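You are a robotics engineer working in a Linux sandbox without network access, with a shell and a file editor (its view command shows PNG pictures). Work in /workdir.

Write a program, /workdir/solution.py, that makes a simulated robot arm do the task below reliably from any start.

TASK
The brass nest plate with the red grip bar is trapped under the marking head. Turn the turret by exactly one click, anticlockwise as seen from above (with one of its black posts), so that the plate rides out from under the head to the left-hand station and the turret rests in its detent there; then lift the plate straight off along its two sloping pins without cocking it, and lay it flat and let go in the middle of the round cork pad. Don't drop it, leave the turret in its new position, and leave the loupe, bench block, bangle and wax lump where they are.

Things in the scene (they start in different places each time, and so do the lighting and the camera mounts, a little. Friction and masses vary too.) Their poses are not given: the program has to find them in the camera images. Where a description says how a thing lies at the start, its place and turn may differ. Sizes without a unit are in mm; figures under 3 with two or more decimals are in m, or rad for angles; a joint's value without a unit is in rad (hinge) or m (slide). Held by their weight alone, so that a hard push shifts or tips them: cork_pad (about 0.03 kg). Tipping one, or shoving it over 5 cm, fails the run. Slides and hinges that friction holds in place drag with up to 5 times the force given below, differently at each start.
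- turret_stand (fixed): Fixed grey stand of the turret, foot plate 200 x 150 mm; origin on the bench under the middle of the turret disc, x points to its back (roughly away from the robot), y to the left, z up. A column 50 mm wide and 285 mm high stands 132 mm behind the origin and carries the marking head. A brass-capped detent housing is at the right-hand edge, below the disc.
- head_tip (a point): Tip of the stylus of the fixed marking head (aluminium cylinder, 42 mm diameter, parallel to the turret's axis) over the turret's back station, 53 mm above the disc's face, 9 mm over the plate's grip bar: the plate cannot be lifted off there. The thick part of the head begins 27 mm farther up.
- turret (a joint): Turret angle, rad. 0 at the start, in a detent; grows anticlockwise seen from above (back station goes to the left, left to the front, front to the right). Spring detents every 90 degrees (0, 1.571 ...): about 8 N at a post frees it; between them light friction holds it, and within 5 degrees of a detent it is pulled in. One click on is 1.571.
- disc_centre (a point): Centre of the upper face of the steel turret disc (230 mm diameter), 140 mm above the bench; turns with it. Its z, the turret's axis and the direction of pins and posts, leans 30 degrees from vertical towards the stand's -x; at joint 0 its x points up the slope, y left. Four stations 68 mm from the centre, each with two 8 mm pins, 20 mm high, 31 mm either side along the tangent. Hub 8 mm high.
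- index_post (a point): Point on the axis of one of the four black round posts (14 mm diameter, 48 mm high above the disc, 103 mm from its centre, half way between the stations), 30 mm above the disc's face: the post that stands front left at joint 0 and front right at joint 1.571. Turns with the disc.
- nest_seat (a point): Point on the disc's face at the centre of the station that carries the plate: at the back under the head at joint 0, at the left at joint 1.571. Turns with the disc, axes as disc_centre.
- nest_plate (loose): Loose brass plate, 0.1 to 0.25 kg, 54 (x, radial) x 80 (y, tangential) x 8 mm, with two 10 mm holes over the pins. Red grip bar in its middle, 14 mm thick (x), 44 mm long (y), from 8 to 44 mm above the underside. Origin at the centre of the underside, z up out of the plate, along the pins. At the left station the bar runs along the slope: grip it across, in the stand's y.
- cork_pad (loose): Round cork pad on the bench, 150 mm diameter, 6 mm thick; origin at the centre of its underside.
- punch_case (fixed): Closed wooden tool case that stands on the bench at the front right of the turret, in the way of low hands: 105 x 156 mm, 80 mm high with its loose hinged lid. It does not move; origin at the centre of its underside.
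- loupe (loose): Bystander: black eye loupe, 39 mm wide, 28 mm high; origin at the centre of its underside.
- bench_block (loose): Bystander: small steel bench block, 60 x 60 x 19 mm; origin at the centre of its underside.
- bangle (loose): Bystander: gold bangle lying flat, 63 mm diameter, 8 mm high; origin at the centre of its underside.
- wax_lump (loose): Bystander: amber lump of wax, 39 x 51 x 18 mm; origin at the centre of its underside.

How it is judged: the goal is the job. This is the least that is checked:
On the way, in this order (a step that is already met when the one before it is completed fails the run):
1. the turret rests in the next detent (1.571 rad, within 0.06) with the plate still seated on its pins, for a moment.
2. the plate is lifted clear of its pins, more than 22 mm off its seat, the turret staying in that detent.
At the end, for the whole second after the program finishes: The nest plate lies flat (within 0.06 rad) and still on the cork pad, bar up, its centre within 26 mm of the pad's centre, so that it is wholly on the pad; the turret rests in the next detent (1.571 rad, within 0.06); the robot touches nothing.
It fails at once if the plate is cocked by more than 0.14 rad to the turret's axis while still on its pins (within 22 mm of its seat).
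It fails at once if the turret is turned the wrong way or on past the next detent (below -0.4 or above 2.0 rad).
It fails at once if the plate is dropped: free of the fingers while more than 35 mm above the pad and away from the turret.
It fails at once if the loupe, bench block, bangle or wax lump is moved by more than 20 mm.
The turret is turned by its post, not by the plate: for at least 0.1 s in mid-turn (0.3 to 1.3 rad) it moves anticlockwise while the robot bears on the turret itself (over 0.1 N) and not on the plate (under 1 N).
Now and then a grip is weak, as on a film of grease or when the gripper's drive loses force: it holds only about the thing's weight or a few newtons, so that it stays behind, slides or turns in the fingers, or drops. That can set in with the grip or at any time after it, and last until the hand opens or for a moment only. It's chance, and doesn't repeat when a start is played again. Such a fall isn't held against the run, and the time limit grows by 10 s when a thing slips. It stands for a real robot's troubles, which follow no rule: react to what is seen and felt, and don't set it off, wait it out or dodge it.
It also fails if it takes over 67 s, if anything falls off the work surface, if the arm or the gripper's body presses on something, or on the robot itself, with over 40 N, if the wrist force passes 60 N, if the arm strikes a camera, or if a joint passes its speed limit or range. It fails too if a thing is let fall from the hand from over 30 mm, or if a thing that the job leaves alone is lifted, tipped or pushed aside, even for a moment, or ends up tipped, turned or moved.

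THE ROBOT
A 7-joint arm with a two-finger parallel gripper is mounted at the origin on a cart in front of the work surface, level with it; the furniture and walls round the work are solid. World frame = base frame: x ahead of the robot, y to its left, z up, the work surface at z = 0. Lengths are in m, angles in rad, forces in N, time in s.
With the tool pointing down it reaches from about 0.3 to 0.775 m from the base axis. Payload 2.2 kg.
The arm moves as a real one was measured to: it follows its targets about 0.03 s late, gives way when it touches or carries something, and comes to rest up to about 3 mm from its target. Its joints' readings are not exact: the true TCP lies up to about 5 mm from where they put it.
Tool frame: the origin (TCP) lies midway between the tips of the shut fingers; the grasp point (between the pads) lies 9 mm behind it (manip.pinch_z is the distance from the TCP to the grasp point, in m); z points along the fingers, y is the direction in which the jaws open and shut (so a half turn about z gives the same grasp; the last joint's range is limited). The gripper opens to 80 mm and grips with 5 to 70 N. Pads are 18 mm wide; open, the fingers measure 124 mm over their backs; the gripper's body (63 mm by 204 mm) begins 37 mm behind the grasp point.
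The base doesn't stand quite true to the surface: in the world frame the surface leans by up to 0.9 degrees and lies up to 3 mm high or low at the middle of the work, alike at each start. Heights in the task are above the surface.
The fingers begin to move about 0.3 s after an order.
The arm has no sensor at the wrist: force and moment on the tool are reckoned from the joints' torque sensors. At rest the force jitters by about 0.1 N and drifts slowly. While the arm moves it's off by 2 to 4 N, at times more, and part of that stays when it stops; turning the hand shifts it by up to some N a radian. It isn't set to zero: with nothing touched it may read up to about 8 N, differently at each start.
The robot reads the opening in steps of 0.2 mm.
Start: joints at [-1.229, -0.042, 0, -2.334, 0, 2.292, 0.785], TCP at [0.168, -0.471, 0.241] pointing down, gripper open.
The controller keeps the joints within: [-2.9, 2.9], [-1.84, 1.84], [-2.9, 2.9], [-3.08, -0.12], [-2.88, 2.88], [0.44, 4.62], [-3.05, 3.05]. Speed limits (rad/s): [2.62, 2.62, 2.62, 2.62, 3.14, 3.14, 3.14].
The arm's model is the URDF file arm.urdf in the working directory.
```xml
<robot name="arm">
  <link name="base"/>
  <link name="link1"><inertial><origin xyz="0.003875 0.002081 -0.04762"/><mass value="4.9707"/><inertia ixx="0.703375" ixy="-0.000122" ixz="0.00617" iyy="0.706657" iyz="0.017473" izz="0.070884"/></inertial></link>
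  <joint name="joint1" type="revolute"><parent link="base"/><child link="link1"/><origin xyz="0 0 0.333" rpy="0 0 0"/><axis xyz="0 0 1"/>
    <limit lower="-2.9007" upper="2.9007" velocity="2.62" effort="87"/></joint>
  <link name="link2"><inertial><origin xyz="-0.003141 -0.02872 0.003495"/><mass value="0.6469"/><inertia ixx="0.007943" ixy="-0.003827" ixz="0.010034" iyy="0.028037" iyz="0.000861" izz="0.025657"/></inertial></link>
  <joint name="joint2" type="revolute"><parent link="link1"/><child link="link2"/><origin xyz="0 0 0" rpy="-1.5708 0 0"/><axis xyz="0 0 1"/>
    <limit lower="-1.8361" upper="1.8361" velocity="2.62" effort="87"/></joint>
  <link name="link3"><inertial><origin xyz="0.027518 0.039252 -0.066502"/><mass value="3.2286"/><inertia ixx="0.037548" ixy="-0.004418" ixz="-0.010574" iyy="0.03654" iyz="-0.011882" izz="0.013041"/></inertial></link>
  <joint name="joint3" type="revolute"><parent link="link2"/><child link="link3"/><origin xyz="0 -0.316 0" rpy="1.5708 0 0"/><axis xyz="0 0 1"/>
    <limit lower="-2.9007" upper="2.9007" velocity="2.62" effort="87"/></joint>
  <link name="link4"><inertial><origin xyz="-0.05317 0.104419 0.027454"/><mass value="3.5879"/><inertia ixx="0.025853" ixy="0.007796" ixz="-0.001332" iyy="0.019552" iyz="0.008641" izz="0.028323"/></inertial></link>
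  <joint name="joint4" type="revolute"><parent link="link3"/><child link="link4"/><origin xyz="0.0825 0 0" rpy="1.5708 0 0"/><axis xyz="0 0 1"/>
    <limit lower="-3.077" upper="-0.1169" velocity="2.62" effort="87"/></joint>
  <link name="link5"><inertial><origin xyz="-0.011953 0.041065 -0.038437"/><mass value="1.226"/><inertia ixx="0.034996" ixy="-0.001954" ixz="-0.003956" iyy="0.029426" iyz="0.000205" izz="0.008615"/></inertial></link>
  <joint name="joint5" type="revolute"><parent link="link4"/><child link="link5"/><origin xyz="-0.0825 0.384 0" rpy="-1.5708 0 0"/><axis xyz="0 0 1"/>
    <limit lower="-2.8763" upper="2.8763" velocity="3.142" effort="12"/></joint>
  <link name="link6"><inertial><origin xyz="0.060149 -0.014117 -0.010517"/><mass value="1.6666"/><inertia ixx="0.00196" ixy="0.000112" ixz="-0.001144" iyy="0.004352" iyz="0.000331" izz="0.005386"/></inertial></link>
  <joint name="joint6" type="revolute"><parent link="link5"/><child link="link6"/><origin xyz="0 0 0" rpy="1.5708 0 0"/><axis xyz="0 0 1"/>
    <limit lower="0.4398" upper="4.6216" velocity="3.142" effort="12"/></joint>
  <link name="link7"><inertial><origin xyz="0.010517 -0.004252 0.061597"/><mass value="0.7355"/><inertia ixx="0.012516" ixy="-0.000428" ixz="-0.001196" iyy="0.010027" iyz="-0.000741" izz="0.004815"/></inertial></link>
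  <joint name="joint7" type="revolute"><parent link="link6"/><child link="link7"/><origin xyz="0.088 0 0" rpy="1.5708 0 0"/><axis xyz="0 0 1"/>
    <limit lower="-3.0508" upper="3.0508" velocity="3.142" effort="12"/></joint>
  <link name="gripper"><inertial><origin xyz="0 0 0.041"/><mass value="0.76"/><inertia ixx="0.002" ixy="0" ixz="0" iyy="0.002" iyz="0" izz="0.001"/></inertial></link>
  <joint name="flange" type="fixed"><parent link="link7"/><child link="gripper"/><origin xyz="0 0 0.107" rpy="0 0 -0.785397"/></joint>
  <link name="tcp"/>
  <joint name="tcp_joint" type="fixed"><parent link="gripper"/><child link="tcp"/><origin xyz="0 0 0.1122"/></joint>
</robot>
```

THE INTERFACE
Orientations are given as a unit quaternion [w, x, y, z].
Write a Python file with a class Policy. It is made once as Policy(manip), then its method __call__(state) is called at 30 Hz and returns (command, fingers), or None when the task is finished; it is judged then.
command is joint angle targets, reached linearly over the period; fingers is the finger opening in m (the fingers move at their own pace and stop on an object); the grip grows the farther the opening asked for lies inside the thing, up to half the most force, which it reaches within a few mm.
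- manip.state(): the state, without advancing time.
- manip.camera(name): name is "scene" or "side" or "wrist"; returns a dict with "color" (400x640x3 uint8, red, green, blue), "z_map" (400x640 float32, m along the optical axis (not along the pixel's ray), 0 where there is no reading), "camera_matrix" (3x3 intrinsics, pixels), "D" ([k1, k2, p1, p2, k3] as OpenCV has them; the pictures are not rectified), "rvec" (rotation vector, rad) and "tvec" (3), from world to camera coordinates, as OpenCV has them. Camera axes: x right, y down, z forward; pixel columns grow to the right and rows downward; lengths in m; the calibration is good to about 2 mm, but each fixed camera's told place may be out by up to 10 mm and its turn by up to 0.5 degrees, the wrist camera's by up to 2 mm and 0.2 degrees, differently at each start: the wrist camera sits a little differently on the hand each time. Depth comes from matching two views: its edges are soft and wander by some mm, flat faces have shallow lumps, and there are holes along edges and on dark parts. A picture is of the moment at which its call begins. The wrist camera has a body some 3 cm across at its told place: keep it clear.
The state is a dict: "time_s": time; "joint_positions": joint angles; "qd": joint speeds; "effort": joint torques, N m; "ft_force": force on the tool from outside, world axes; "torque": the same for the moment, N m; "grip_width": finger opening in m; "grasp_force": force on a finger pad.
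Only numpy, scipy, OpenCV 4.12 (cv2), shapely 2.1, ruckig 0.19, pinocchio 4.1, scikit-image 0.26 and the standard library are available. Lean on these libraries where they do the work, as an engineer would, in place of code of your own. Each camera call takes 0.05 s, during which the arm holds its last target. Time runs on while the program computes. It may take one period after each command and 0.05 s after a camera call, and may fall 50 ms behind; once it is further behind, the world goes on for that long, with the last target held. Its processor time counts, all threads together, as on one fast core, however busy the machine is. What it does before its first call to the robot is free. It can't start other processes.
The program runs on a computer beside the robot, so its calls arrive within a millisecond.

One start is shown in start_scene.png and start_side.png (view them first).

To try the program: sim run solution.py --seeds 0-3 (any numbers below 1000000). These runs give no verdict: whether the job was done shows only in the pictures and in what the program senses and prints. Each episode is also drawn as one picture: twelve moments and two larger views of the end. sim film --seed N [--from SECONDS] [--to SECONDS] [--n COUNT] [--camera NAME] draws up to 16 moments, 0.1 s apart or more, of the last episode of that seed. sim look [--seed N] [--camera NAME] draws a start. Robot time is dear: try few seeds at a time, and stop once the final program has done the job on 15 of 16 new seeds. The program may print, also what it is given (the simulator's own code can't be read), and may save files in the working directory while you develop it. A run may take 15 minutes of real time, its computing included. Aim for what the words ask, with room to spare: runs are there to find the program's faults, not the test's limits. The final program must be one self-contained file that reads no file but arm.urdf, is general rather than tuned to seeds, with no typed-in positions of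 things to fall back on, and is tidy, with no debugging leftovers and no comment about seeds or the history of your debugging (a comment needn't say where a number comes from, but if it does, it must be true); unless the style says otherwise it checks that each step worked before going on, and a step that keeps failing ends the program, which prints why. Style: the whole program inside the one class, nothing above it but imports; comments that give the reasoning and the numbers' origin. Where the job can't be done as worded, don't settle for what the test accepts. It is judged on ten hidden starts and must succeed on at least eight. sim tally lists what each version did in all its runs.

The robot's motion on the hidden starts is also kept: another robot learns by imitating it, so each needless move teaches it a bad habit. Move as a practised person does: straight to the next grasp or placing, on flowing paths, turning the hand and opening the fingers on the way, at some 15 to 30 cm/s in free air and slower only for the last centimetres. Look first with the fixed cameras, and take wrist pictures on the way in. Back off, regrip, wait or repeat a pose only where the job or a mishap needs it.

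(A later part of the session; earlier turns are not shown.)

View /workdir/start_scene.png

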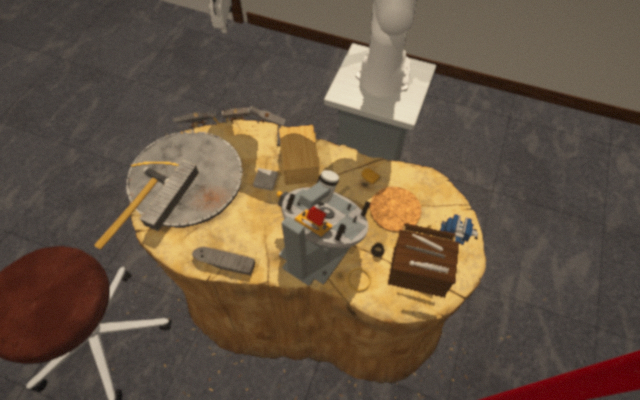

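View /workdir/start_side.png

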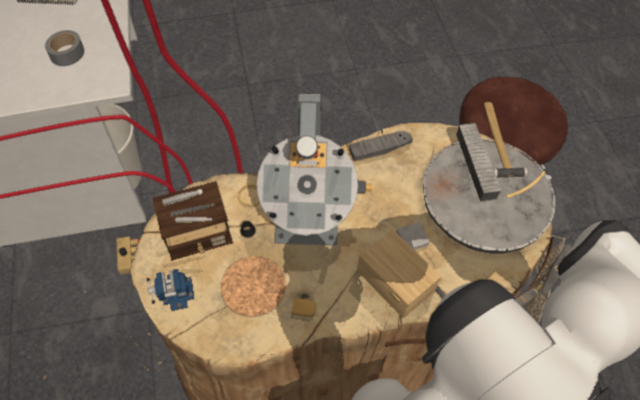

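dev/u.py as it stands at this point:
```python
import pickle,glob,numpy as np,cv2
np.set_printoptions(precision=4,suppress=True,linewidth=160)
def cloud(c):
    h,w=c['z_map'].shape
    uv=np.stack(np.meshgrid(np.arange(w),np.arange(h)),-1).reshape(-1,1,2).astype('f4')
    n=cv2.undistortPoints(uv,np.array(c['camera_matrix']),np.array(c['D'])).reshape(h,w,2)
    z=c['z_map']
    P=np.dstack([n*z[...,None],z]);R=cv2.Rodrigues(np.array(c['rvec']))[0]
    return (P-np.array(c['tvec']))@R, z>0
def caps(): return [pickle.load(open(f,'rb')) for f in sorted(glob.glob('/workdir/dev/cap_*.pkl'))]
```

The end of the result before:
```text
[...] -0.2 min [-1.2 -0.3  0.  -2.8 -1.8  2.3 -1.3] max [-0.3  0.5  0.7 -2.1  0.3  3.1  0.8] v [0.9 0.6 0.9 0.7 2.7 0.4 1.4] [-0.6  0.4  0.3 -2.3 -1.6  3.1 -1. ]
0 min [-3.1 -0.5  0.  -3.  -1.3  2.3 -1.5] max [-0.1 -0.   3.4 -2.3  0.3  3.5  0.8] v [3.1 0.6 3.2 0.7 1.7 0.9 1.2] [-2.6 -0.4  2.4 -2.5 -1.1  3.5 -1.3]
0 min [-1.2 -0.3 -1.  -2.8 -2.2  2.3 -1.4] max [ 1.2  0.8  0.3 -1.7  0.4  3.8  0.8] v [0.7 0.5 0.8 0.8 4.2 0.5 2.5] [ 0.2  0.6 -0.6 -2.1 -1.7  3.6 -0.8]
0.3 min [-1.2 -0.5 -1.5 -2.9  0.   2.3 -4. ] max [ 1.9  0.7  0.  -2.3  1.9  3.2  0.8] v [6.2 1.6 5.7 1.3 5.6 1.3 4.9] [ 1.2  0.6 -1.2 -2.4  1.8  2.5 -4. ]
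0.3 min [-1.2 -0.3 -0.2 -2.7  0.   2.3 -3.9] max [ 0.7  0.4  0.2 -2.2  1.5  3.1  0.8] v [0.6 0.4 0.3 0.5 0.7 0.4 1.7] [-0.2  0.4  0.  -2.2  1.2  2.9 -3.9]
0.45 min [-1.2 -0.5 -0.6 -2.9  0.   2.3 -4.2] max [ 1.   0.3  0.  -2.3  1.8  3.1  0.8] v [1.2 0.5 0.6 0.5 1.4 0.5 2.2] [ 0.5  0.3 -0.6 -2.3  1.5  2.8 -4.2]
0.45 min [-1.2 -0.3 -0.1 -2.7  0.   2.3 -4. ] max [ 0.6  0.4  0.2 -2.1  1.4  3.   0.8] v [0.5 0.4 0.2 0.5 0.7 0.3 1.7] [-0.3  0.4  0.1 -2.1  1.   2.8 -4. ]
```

```bash
cd /workdir/dev; cat > k3.py <<'E'
from u import *
import pinocchio as pin
from scipy.spatial.transform import Rotation as Rot
m=pin.buildModelFromUrdf('../arm.urdf');D=m.createData();f=m.getFrameId('tcp')
F=np.diag([1,-1,-1])
def ik(q,p,R,n_it=3,G=0):
    for i in range(n_it):
        J=pin.computeFrameJacobian(m,D,q,f,pin.LOCAL_WORLD_ALIGNED);pin.framesForwardKinematics(m,D,q);T=D.oMf[f]
        e=np.r_[p-T.translation,pin.log3(R@T.rotation.T)];Ji=J.T@np.linalg.inv(J@J.T+1e-6*np.eye(6))
        n=-G*q
        d=Ji@(e-J@(n))+n;q=q+d*min(1,.2/abs(d).max())
    return q
for dl in(10,15,20,25):
 print('delta',dl)
 for yaw in(-.4,-.2,0,.3):
  for o in ([.59,.05,.14],[.65,-.04,.14]):
    Rd=Rot.from_euler('ZY',[yaw,-np.pi/6]).as_matrix();o=np.array(o);R=Rd@Rot.from_euler('y',-dl,degrees=True).as_matrix()@F
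    x=o+Rd@[-.1,.073,.11]
    q=ik(np.array([0,.2,0,-2.4,0,3.5,.8]),x,R,100,np.array([0,0,.1,0,.1,0,0]));Q=[q];V=[]
    for l in([-.073,.073,.025],[-.103,0,.025],[-.073,-.073,.025],[-.09,-.073,.07],[-.02,.068,.08],[0,.068,.02],[0,.068,.09]):
        g=o+Rd@l;n=int(np.linalg.norm(g-x)/.005)+1
        for k in range(n): q=ik(q,x+(g-x)*(k+1)/n,R);Q.append(q)
        x=g
    Q=np.array(Q);print(yaw,'min',Q.min(0).round(1),'max',Q.max(0).round(1),'v@15cm/s',(abs(np.diff(Q,axis=0)).max(0)*30).round(1))
 for pp in([.28,.17,.025],[.33,.25,.025],[.42,.12,.025]):
  for s in(0,.5):
    print('pad',pp,s,ik(np.array([0.5,.2,0,-2.8,0,3.3,.8]),np.array(pp),Rot.from_euler('ZY',[s,-np.radians(dl)]).as_matrix()@F,100,np.array([0,0,.1,0,.1,0,0])).round(2))
E
python k3.py
cat > p2.py <<'E'
from u import *
for d in caps():
  for cam in('side','scene'):
    c=d[cam];P,ok=cloud(c);f=cv2.blur(c['color'],(3,3)).astype('f4')+1;g=np.log(f[...,0]/f[...,1])
    m=ok&(abs(P[...,2])<.03);ij=((P[m][:,:2]-[0,-.6])/.005).astype(int);v=(ij>=0).all(1)&(ij<240).all(1);ij=ij[v]
    k=ij[:,0]*240+ij[:,1];N=np.bincount(k,minlength=57600).reshape(240,240).astype('f4');G=np.bincount(k,g[m][v],57600).reshape(240,240).astype('f4');H=np.bincount(k,P[m][v,2],57600).reshape(240,240).astype('f4')
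    r=np.hypot(*np.mgrid[-19:20,-19:20])*.005;a=(r<.073).astype('f4');b=((r>.078)&(r<.095)).astype('f4');fl=lambda x,k:cv2.filter2D(x,-1,k)
    con=lambda X:fl(X,a)/(fl(N,a)+1e-3)-fl(X,b)/(fl(N,b)+1e-3)
    okk=(fl((N>0).astype('f4'),a)>.8*a.sum())
    s=np.where(okk,con(G),-1);h=np.where(okk,con(H),-1);i=np.unravel_index(s.argmax(),s.shape);s2=s.copy();cv2.circle(s2,(int(i[1]),int(i[0])),15,-1,-1)
    print(cam,(np.array(i)+.5)*.005+[0,-.6],s.max(),s2.max(),h[i])
    if cam=='side':
        b=ok&(c['color'][...,2].astype(int)>c['color'][...,0].astype(int)+30)&(P[...,2]>-.02)&(P[...,2]<.2)&(P[...,1]>.2)&(P[...,1]<.5);print('  vice',np.percentile(P[b],[2,98],axis=0).ravel())
E
python p2.py
```

```text
delta 10
-0.4 min [-0.   0.2  0.4 -2.7  1.   3.8 -0.4] max [ 0.2  0.6  0.5 -1.9  1.8  4.   0.4] v@15cm/s [0.3 0.5 0.2 0.7 0.8 0.2 0.7]
-0.4 min [-0.3  0.3  0.3 -2.6  0.8  3.6 -0.7] max [ 0.1  0.7  0.4 -1.7  1.9  3.8  0.3] v@15cm/s [0.5 0.5 0.2 0.7 1.  0.3 1. ]
-0.2 min [ 0.1  0.1  0.  -2.8  0.4  3.6 -0.5] max [ 0.6  0.5  0.1 -2.1  1.8  3.8  0.7] v@15cm/s [0.5 0.5 0.2 0.8 1.2 0.2 1.2]
-0.2 min [-0.   0.2 -0.8 -2.7 -0.   3.3  0.4] max [ 1.   0.5 -0.1 -2.2  0.9  3.7  0.9] v@15cm/s [1.2 0.5 1.2 0.4 1.2 0.4 1. ]
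0 min [-0.   0.1 -0.4 -2.8 -0.1  3.4 -0. ] max [ 0.9  0.4 -0.  -2.4  1.2  3.8  0.9] v@15cm/s [2.2 0.5 2.  0.6 2.5 0.3 2.3]
0 min [-0.5  0.1 -0.2 -2.8 -0.5  3.3  0.7] max [ 0.2  0.4  0.1 -2.3  0.2  3.7  1. ] v@15cm/s [1.  0.6 0.6 0.4 0.7 0.2 0.3]
0.3 min [-0.4 -0.  -0.1 -2.9 -1.1  3.4  0.8] max [ 0.1  0.4  0.2 -2.5 -0.2  3.8  1.2] v@15cm/s [0.9 0.7 0.5 0.5 1.9 0.3 1.6]
0.3 min [-1.5  0.1  0.1 -2.7 -1.5  3.2  0.9] max [-0.3  0.8  1.  -2.1 -0.6  3.6  1.5] v@15cm/s [5.5 2.8 6.  1.  3.5 3.9 2.3]
pad [0.28, 0.17, 0.025] 0 [ 0.94  0.27 -0.26 -2.97  0.19  3.37  1.29]
pad [0.28, 0.17, 0.025] 0.5 [ 0.58  0.27 -0.02 -2.98  0.02  3.42  0.83]
pad [0.33, 0.25, 0.025] 0 [ 1.07  0.35 -0.34 -2.72  0.02  3.18  1.51]
pad [0.33, 0.25, 0.025] 0.5 [ 0.76  0.34 -0.09 -2.74  0.02  3.25  0.94]
pad [0.42, 0.12, 0.025] 0 [ 0.46  0.37 -0.15 -2.67  0.01  3.2   1.1 ]
pad [0.42, 0.12, 0.025] 0.5 [ 0.13  0.37  0.12 -2.67 -0.01  3.2   0.54]
delta 15
-0.4 min [ 0.1  0.3  0.2 -2.7  0.9  3.8 -0.2] max [ 0.4  0.6  0.4 -2.   1.7  4.   0.6] v@15cm/s [0.3 0.4 0.2 0.7 0.7 0.2 0.7]
-0.4 min [-0.1  0.3  0.  -2.6  0.6  3.6 -0.4] max [ 0.4  0.6  0.2 -1.9  1.7  3.8  0.6] v@15cm/s [0.4 0.5 0.2 0.8 1.  0.2 1. ]
-0.2 min [ 0.2  0.2 -0.2 -2.9  0.3  3.6 -0. ] max [ 0.8  0.5 -0.  -2.3  1.4  3.9  0.8] v@15cm/s [0.4 0.5 0.2 0.7 1.1 0.3 1. ]
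-0.2 min [-0.   0.2 -0.5 -2.7 -0.   3.4  0.5] max [ 0.7  0.5 -0.1 -2.2  0.8  3.8  0.9] v@15cm/s [1.  0.5 0.9 0.4 0.8 0.3 0.5]
0 min [ 0.1  0.1 -0.2 -2.8 -0.2  3.6  0.4] max [ 0.6  0.4 -0.1 -2.5  0.7  3.9  0.9] v@15cm/s [0.5 0.6 0.3 0.4 0.9 0.2 0.8]
0 min [-0.3  0.1 -0.1 -2.8 -0.5  3.5  0.7] max [ 0.2  0.5 -0.  -2.3  0.2  3.8  0.9] v@15cm/s [0.6 0.6 0.2 0.4 0.7 0.2 0.3]
0.3 min [-0.4  0.  -0.  -3.  -0.9  3.6  0.8] max [ 0.1  0.4  0.1 -2.5 -0.2  3.9  1. ] v@15cm/s [0.4 0.7 0.1 0.4 0.7 0.3 0.6]
0.3 min [-0.9  0.2  0.1 -2.7 -1.4  3.5  0.8] max [-0.3  0.6  0.4 -2.2 -0.5  3.8  1.3] v@15cm/s [0.9 0.5 0.7 0.7 1.2 0.4 1. ]
pad [0.28, 0.17, 0.025] 0 [ 1.01  0.32 -0.27 -2.99  0.28  3.5   1.28]
pad [0.28, 0.17, 0.025] 0.5 [ 0.58  0.32 -0.02 -3.01  0.02  3.6   0.83]
pad [0.33, 0.25, 0.025] 0 [ 1.24  0.4  -0.45 -2.75  0.14  3.29  1.48]
pad [0.33, 0.25, 0.025] 0.5 [ 0.79  0.37 -0.1  -2.77  0.06  3.4   0.93]
pad [0.42, 0.12, 0.025] 0 [ 0.54  0.4  -0.2  -2.7   0.08  3.34  1.07]
pad [0.42, 0.12, 0.025] 0.5 [ 0.07  0.39  0.16 -2.71 -0.07  3.35  0.56]
delta 20
-0.4 min [ 0.2  0.3  0.1 -2.8  0.8  3.9 -0. ] max [ 0.5  0.6  0.3 -2.1  1.5  4.1  0.7] v@15cm/s [0.3 0.4 0.2 0.7 0.6 0.2 0.6]
-0.4 min [ 0.1  0.4 -0.1 -2.7  0.5  3.7 -0. ] max [ 0.5  0.6  0.  -2.   1.4  3.9  0.7] v@15cm/s [0.4 0.4 0.1 0.7 1.  0.3 0.9]
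-0.2 min [ 0.3  0.3 -0.2 -2.9  0.3  3.7  0.3] max [ 0.8  0.5 -0.1 -2.3  1.1  4.   0.9] v@15cm/s [0.4 0.5 0.2 0.6 0.8 0.3 0.7]
-0.2 min [ 0.   0.3 -0.3 -2.7 -0.   3.6  0.5] max [ 0.5  0.5 -0.2 -2.3  0.7  4.   0.9] v@15cm/s [0.5 0.5 0.3 0.5 0.7 0.3 0.5]
0 min [ 0.1  0.2 -0.3 -2.9 -0.2  3.7  0.6] max [ 0.6  0.5 -0.1 -2.5  0.6  4.1  0.9] v@15cm/s [0.4 0.6 0.2 0.4 0.7 0.3 0.5]
0 min [-0.3  0.2 -0.1 -2.8 -0.5  3.6  0.8] max [ 0.2  0.5 -0.  -2.3  0.1  4.   0.9] v@15cm/s [0.4 0.5 0.1 0.5 0.6 0.2 0.3]
0.3 min [-0.3  0.1 -0.1 -3.  -0.8  3.7  0.8] max [ 0.1  0.5  0.1 -2.5 -0.2  4.1  0.9] v@15cm/s [0.4 0.6 0.2 0.4 0.6 0.3 0.3]
0.3 min [-0.8  0.2  0.1 -2.8 -1.2  3.6  0.8] max [-0.3  0.6  0.3 -2.2 -0.5  3.9  1.2] v@15cm/s [0.4 0.5 0.2 0.6 0.8 0.3 0.6]
pad [0.28, 0.17, 0.025] 0 [ 1.07  0.39 -0.27 -3.    0.34  3.64  1.31]
pad [0.28, 0.17, 0.025] 0.5 [ 0.59  0.4  -0.02 -3.03  0.03  3.77  0.83]
pad [0.33, 0.25, 0.025] 0 [ 1.36  0.46 -0.5  -2.77  0.25  3.39  1.46]
pad [0.33, 0.25, 0.025] 0.5 [ 0.8   0.41 -0.1  -2.8   0.09  3.55  0.92]
pad [0.42, 0.12, 0.025] 0 [ 0.58  0.43 -0.21 -2.73  0.15  3.48  1.04]
pad [0.42, 0.12, 0.025] 0.5 [ 0.04  0.43  0.16 -2.73 -0.12  3.49  0.58]
delta 25
-0.4 min [ 0.3  0.4  0.1 -2.8  0.7  3.9  0.1] max [ 0.6  0.7  0.2 -2.1  1.4  4.2  0.8] v@15cm/s [0.3 0.4 0.2 0.6 0.5 0.3 0.6]
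-0.4 min [ 0.1  0.4 -0.2 -2.7  0.4  3.7  0.2] max [ 0.5  0.7 -0.  -2.1  1.2  4.   0.8] v@15cm/s [0.3 0.4 0.1 0.6 0.7 0.3 0.7]
-0.2 min [ 0.4  0.3 -0.2 -2.9  0.3  3.8  0.5] max [ 0.8  0.6 -0.1 -2.3  1.   4.2  0.9] v@15cm/s [0.3 0.5 0.2 0.5 0.6 0.3 0.5]
-0.2 min [ 0.1  0.3 -0.2 -2.7 -0.   3.7  0.6] max [ 0.5  0.6 -0.1 -2.3  0.6  4.1  0.9] v@15cm/s [0.4 0.5 0.1 0.5 0.6 0.3 0.3]
0 min [ 0.2  0.2 -0.3 -2.9 -0.1  3.8  0.7] max [ 0.6  0.6 -0.1 -2.5  0.5  4.2  0.9] v@15cm/s [0.4 0.5 0.2 0.5 0.6 0.3 0.3]
0 min [-0.2  0.3 -0.2 -2.8 -0.4  3.8  0.8] max [ 0.1  0.6 -0.  -2.3  0.1  4.1  0.9] v@15cm/s [0.4 0.5 0.1 0.5 0.5 0.2 0.2]
0.3 min [-0.3  0.2 -0.1 -3.  -0.8  3.9  0.7] max [ 0.1  0.6  0.1 -2.5 -0.2  4.2  0.9] v@15cm/s [0.3 0.6 0.2 0.5 0.5 0.3 0.3]
0.3 min [-0.7  0.3  0.1 -2.8 -1.1  3.8  0.7] max [-0.3  0.7  0.2 -2.2 -0.5  4.   1.1] v@15cm/s [0.3 0.5 0.1 0.5 0.6 0.3 0.5]
pad [0.28, 0.17, 0.025] 0 [ 1.14  0.46 -0.27 -3.01  0.39  3.77  1.35]
pad [0.28, 0.17, 0.025] 0.5 [ 0.59  0.49 -0.02 -3.03  0.03  3.96  0.83]
pad [0.33, 0.25, 0.025] 0 [ 1.44  0.52 -0.52 -2.78  0.34  3.49  1.46]
pad [0.33, 0.25, 0.025] 0.5 [ 0.81  0.47 -0.09 -2.82  0.11  3.71  0.92]
pad [0.42, 0.12, 0.025] 0 [ 0.59  0.48 -0.19 -2.75  0.2   3.63  1.03]
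pad [0.42, 0.12, 0.025] 0.5 [ 0.03  0.48  0.15 -2.75 -0.16  3.64  0.59]
side [0.4025 0.1925] 0.15807506 0.06810749 0.0056278184
  vice [ 0.4556  0.325  -0.0041  0.5206  0.3939  0.0634]
scene [0.4125 0.2025] 0.20334828 0.060773313 0.0034990355
side [0.4625 0.1675] 0.14955412 0.07637208 0.004730313
  vice [ 0.4663  0.3442 -0.0003  0.5333  0.4149  0.0644]
scene [0.4475 0.1675] 0.20792183 0.06894229 0.0056203986
side [0.4275 0.1925] 0.16817625 0.06583203 0.004481798
  vice [0.4612 0.3251 0.     0.5218 0.3981 0.0643]
scene [0.4275 0.1925] 0.24270034 0.06532654 0.0053755543
side [0.4425 0.2275] 0.13830125 0.063903704 0.0050034346
  vice [ 0.4484  0.3367 -0.0096  0.5169  0.4085  0.054 ]
scene [0.4375 0.2275] 0.19386874 0.054652363 0.005973002
side [0.4525 0.1225] 0.18497306 0.067519166 0.004978272
  vice [0.4528 0.333  0.0044 0.5147 0.4039 0.0736]
scene [0.4575 0.1125] 0.17852588 0.11320209 0.0056258463
side [0.4175 0.2275] 0.24185973 0.068298794 0.0053731995
  vice [0.448  0.3298 0.0014 0.5104 0.401  0.0665]
scene [0.4125 0.2275] 0.31481546 0.06897692 0.0050697904
side [0.4625 0.2175] 0.19019718 0.0741692 0.0049560545
  vice [0.4615 0.3347 0.0118 0.5314 0.4099 0.0768]
scene [0.4625 0.2075] 0.22903204 0.06695245 0.0057376917
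side [0.4625 0.2175] 0.14795841 0.07479744 0.00473226
  vice [0.4508 0.3379 0.0056 0.5128 0.409  0.0715]
scene [0.4625 0.2175] 0.20700875 0.07767016 0.0043685897
```

```bash
cd /workdir/dev; cat > fly.py <<'E'
import pickle,time,numpy as np,cv2,pinocchio as pin
from scipy.spatial.transform import Rotation as Rot
def cloud(c):
    h,w=c['z_map'].shape
    uv=np.stack(np.meshgrid(np.arange(w),np.arange(h)),-1).reshape(-1,1,2).astype('f4')
    n=cv2.undistortPoints(uv,np.array(c['camera_matrix']),np.array(c['D'])).reshape(h,w,2)
    z=c['z_map'];P=np.dstack([n*z[...,None],z]);R=cv2.Rodrigues(np.array(c['rvec']))[0]
    return (P-np.array(c['tvec']))@R, z>0
class Policy:
    def __init__(s,manip):
        s.m=manip;s.M=pin.buildModelFromUrdf('arm.urdf');s.D=s.M.createData();s.f=s.M.getFrameId('tcp');s.g=s.run();s.log=[];s.pics=[]
    def ik(s,q,p,R,n_it=3,G=0):
        m,D,f=s.M,s.D,s.f
        for i in range(n_it):
            J=pin.computeFrameJacobian(m,D,q,f,pin.LOCAL_WORLD_ALIGNED);pin.framesForwardKinematics(m,D,q);T=D.oMf[f]
            e=np.r_[p+.0088*R[:,2]-T.translation,pin.log3(R@T.rotation.T)];Ji=J.T@np.linalg.inv(J@J.T+1e-6*np.eye(6))
            n=-G*q;d=Ji@(e-J@(n))+n;q=q+d*min(1,.2/abs(d).max())
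        return q
    def __call__(s,st):
        s.st=st;r=next(s.g,None)
        if r: s.log.append((st,r))
        else: pickle.dump((s.log,s.pics),open('dev/fly_%d.pkl'%time.time_ns(),'wb'))
        return r
    def pic(s,n='wrist'):
        st=s.m.state();c=s.m.camera(n);c['st']=st;s.pics.append(c);return c
    def run(s):
        c=s.pic('side');s.pic('scene');P,ok=cloud(c)
        w=cv2.blur(ok.astype('f4'),(5,5)); S=cv2.blur((P*ok[...,None]).astype('f4'),(5,5))/np.maximum(w,.01)[...,None]
        N=np.cross(np.roll(S,-3,0)-np.roll(S,3,0),np.roll(S,-3,1)-np.roll(S,3,1));N/=np.linalg.norm(N,axis=2,keepdims=True)+1e-12
        m=ok&(abs(np.degrees(np.arccos(np.clip(N[...,2],-1,1)))-30)<12)&(abs(P[...,2]-.14)<.07)&(N[...,0]<0)
        m=cv2.morphologyEx(m.astype('u1'),cv2.MORPH_OPEN,np.ones((3,3)))
        n,l,st,_=cv2.connectedComponentsWithStats(m);k=1+np.argmax(st[1:,4]);p=P[l==k]
        o=p.mean(0);nn=np.median(N[l==k],0)
        for i in range(4):
            sel=ok&(abs((P-o)@nn)<.005)&(np.linalg.norm(P-o,axis=2)<.14)
            p=P[sel];o=p.mean(0);nn=np.linalg.eigh(np.cov(p.T))[1][:,0];nn*=np.sign(nn[2])
        ex=np.array([0,0,1])-nn[2]*nn;ex/=np.linalg.norm(ex);ey=np.cross(nn,ex)
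        q=np.c_[(p-o)@ex,(p-o)@ey].astype('f4');(a,b),r=cv2.minEnclosingCircle(q);o=o+a*ex+b*ey;o[2]=.14
        yaw=np.arctan2(-nn[1],-nn[0]);print(o,yaw)
        Rd=Rot.from_euler('ZY',[yaw,-np.pi/6]).as_matrix();R=Rd@Rot.from_euler('y',-25,degrees=True).as_matrix()@np.diag([1,-1,-1])
        x=o+Rd@[-.112,.073,.12];q0=s.st['joint_positions']
        q=s.ik(np.array([0,.2,0,-2.4,0,3.5,.8]),x,R,100,np.array([0,0,.1,0,.1,0,0]))
        sm=lambda u:u*u*(3-2*u)
        for k in range(100):
            yield q0+(q-q0)*sm((k+1)/100),.036
            if k in(75,88): s.pic()
        for k in range(15): yield q,.036
        s.pic()
        for l in([-.095,.073,.085],[-.09,-.073,.085],[-.04,.068,.085]):
            g=o+Rd@l
            for k in range(30): q=s.ik(q,x+(g-x)*sm((k+1)/30),R);yield q,.036
            for k in range(12): yield q,.036
            x=g;s.pic()
        s.pic('side');s.pic('scene')
E
cd ..; sim run dev/fly.py --seeds 0,4,1 || sim run dev/fly.py --seeds 0-1; ls dev pics
```

```text
seed 0: ran (9.91 s, 0.07 s of it while the program computed)
  peaks (forces smoothed over 0.04 s; joint_speed as a share of its limit): {'wrist_N': 2.47, 'joint_speed': 0.33}
  printed:
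    [0.62810917 0.00771988 0.14      ] -0.2858677952360339
seed 4: ran (9.89 s, 0.06 s of it while the program computed)
  peaks (forces smoothed over 0.04 s; joint_speed as a share of its limit): {'wrist_N': 2.47, 'joint_speed': 0.34}
  printed:
    [0.61341625 0.02502958 0.14      ] -0.24368544022224917
seed 1: ran (9.92 s, 0.09 s of it while the program computed)
  peaks (forces smoothed over 0.04 s; joint_speed as a share of its limit): {'wrist_N': 2.59, 'joint_speed': 0.27}
  printed:
    [0.62195178 0.01299601 0.14      ] 0.15149980759100184
seed 0 drawn, picture: /workdir/pics/film_11_0.png
seed 1 drawn, picture: /workdir/pics/film_11_1.png
seed 4 drawn, picture: /workdir/pics/film_11_4.png
3 run
dev:
a.png
cap.py
cap_1799213748045337230.pkl
cap_1799213748389691123.pkl
cap_1799213749178715874.pkl
cap_1799213749344105176.pkl
cap_1799213756191133173.pkl
cap_1799213756534693176.pkl
cap_1799213757310537478.pkl
cap_1799213758299099614.pkl
fly.py
fly_1799214023115537513.pkl
fly_1799214023635512009.pkl
fly_1799214024749726980.pkl
k.py
k2.py
k3.py
p1.py
p2.py
u.py
v.py

pics:
film_11_0.png
film_11_1.png
film_11_4.png
look_1.png
look_2.png
look_3.png
```

```bash
cd /workdir/dev; cat > v2.py <<'E'
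from u import *
import pinocchio as pin
m=pin.buildModelFromUrdf('../arm.urdf');D=m.createData();f=m.getFrameId('tcp')
def fk(q): pin.framesForwardKinematics(m,D,q);return D.oMf[f].copy()
fs=sorted(glob.glob('fly_*.pkl'));rows=[]
for fn in fs:
    log,pics=pickle.load(open(fn,'rb'))
    w=pics[2:8]
    rows.append(np.hstack([w[i]['color'][...,::-1] for i in(0,2,5)]))
    for c in w:
        T=fk(c['st']['joint_positions']);R=cv2.Rodrigues(np.array(c['rvec']))[0];print(T.actInv(-R.T@c['tvec']),end='')
    print()
r=[]
for i in(0,2,5):
    z=w[i]['z_map'];zc=cv2.applyColorMap(np.clip((z-0.05)/0.3*255,0,255).astype('u1'),cv2.COLORMAP_TURBO); zc[z==0]=0;r.append(zc)
rows.append(np.hstack(r))
cv2.imwrite('a.png',np.vstack(rows))
for i in range(1,len(log),6):
    st=log[i][0];print(i,round(st['time_s'],2),((fk(st['joint_positions']).translation-fk(log[i-1][1][0]).translation)*1000).round(1),fk(st['joint_positions']).translation.round(3),st['ft_force'].round(1),st['grip_width'])
E
python v2.py
```

View /workdir/dev/a.png

View /workdir/pics/film_11_1.png

```text
[ 0.0804  0.0224 -0.0933][ 0.0804  0.0224 -0.0933][ 0.0804  0.0224 -0.0933][ 0.0804  0.0224 -0.0933][ 0.0804  0.0224 -0.0933][ 0.0804  0.0225 -0.0933]
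[ 0.0804  0.0225 -0.0933][ 0.0804  0.0224 -0.0933][ 0.0804  0.0224 -0.0933][ 0.0804  0.0224 -0.0933][ 0.0804  0.0224 -0.0933][ 0.0804  0.0224 -0.0933]
[ 0.0804  0.0225 -0.0933][ 0.0804  0.0224 -0.0933][ 0.0804  0.0224 -0.0933][ 0.0804  0.0225 -0.0933][ 0.0804  0.0225 -0.0933][ 0.0804  0.0225 -0.0933]
1 0.19 [-0.3 -0.   0. ] [ 0.167 -0.47   0.24 ] [-4.  -1.3 -0.6] 0.080442
7 0.39 [-5.2 -0.6  1.3] [ 0.177 -0.469  0.239] [-4.6 -1.  -1.5] 0.080442
13 0.59 [-5.6 -0.9  1.2] [ 0.21  -0.462  0.234] [-3.4  0.7 -1.8] 0.07134
19 0.79 [-6.8 -2.   1.7] [ 0.257 -0.449  0.228] [-2.1 -1.6 -1.2] 0.051414
25 0.99 [-6.9 -3.1  1.7] [ 0.314 -0.426  0.219] [-2.5  0.2 -0.5] 0.036654
31 1.19 [-6.5 -4.4  1.8] [ 0.375 -0.39   0.211] [-1.2 -1.5 -0.9] 0.035916000000000003
37 1.39 [-5.5 -5.5  1.7] [ 0.433 -0.343  0.202] [-1.9 -1.2  0.1] 0.035916000000000003
43 1.59 [-3.9 -6.2  1.5] [ 0.483 -0.284  0.193] [-3.  -1.6 -1.4] 0.035916000000000003
49 1.79 [-2.1 -6.4  1.2] [ 0.521 -0.219  0.186] [-0.6 -0.9 -1.3] 0.035916000000000003
55 1.99 [-0.4 -6.2  0.8] [ 0.545 -0.152  0.179] [ 0.1 -1.8 -1.7] 0.035916000000000003
61 2.19 [ 1.1 -5.5  0.4] [ 0.554 -0.086  0.174] [-2.  -1.  -0.2] 0.035916000000000003
67 2.39 [ 2.1 -4.6 -0. ] [ 0.552 -0.027  0.172] [-1.4 -1.7 -0.5] 0.035916000000000003
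73 2.59 [ 2.6 -3.6 -0.3] [0.541 0.025 0.172] [-1.7 -0.2 -0.3] 0.035916000000000003
79 2.84 [ 2.7 -4.9 -1. ] [0.526 0.064 0.173] [-0.2 -2.5 -1. ] 0.035916000000000003
85 3.04 [ 2.2 -0.4 -0.5] [0.51  0.099 0.177] [-3.3 -1.8 -0.5] 0.035916000000000003
91 3.29 [ 1.1 -1.2 -1. ] [0.495 0.119 0.18 ] [-0.8 -1.8 -1. ] 0.035916000000000003
97 3.49 [ 0.7  0.5 -0.2] [0.487 0.131 0.182] [ 0.  -0.6 -1.1] 0.035916000000000003
103 3.69 [-0.7 -0.1 -0.3] [0.485 0.132 0.183] [ 0.2 -1.2 -0.6] 0.035916000000000003
109 3.89 [-0.4 -1.1 -0.3] [0.485 0.131 0.183] [-0.4 -0.7 -0.4] 0.035916000000000003
115 4.09 [-0.4 -1.1 -0.3] [0.485 0.131 0.183] [-0.5 -0.8 -0.5] 0.035916000000000003
121 4.34 [-2.7  0.3  1.4] [0.486 0.132 0.182] [-0.7 -1.1 -0.3] 0.035916000000000003
127 4.54 [-2.6 -0.3  1.2] [0.494 0.129 0.176] [-0.9 -0.8 -1.1] 0.035916000000000003
133 4.74 [-2.6 -0.2  1.1] [0.503 0.127 0.17 ] [-0.9 -0.5 -0. ] 0.035916000000000003
139 4.94 [-1.9 -0.5  0.7] [0.512 0.125 0.164] [-0.9 -0.8 -0.5] 0.035916000000000003
145 5.14 [-0.7 -0.6 -0. ] [0.516 0.124 0.161] [-1.1 -0.2 -1.5] 0.035916000000000003
151 5.34 [-0.6 -0.6 -0.1] [0.516 0.124 0.161] [-1.2 -0.4 -1.1] 0.035916000000000003
157 5.54 [-0.6 -0.6 -0.1] [0.516 0.124 0.161] [-1.1 -0.3 -1.2] 0.035916000000000003
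163 5.79 [ 1.9  6.6 -1.3] [0.516 0.116 0.16 ] [-1.3  1.7 -1.8] 0.035916000000000003
169 5.99 [ 2.6  4.7 -1.1] [0.509 0.079 0.161] [-1.3 -0.6 -1.2] 0.035916000000000003
175 6.19 [ 2.1  4.5 -1.1] [0.499 0.036 0.162] [-1.1 -1.7 -1.2] 0.035916000000000003
181 6.39 [ 1.3  1.6 -1.1] [ 0.49  -0.002  0.162] [-2.3 -3.9  0.3] 0.035916000000000003
187 6.59 [ 0.2 -2.3 -1. ] [ 0.486 -0.021  0.163] [-2.2 -2.4  0.5] 0.035916000000000003
193 6.79 [ 0.2 -0.1 -1. ] [ 0.486 -0.019  0.163] [-0.7 -1.8  0.3] 0.035916000000000003
199 6.99 [ 0.2 -0.  -1. ] [ 0.486 -0.019  0.163] [-0.5 -2.1  0.4] 0.035916000000000003
205 7.24 [-3.6 -6.8 -1.8] [ 0.49  -0.012  0.164] [-1.3 -3.2  0.1] 0.035916000000000003
211 7.44 [-3.7 -5.  -1.4] [0.509 0.021 0.171] [-1.8 -1.8 -1.5] 0.035916000000000003
217 7.64 [-4.3 -5.   0. ] [0.531 0.058 0.18 ] [-2.2 -1.3 -1.5] 0.035916000000000003
223 7.84 [-2.8 -2.4 -0.4] [0.551 0.092 0.186] [ 0.7 -0.2 -1.8] 0.035916000000000003
229 8.04 [-0.2  1.6  0.3] [0.562 0.11  0.189] [ 0.1  1.4 -1.5] 0.035916000000000003
235 8.24 [-0.2 -0.7 -0.3] [0.562 0.107 0.188] [ 0.1  0.6 -1.8] 0.035916000000000003
```

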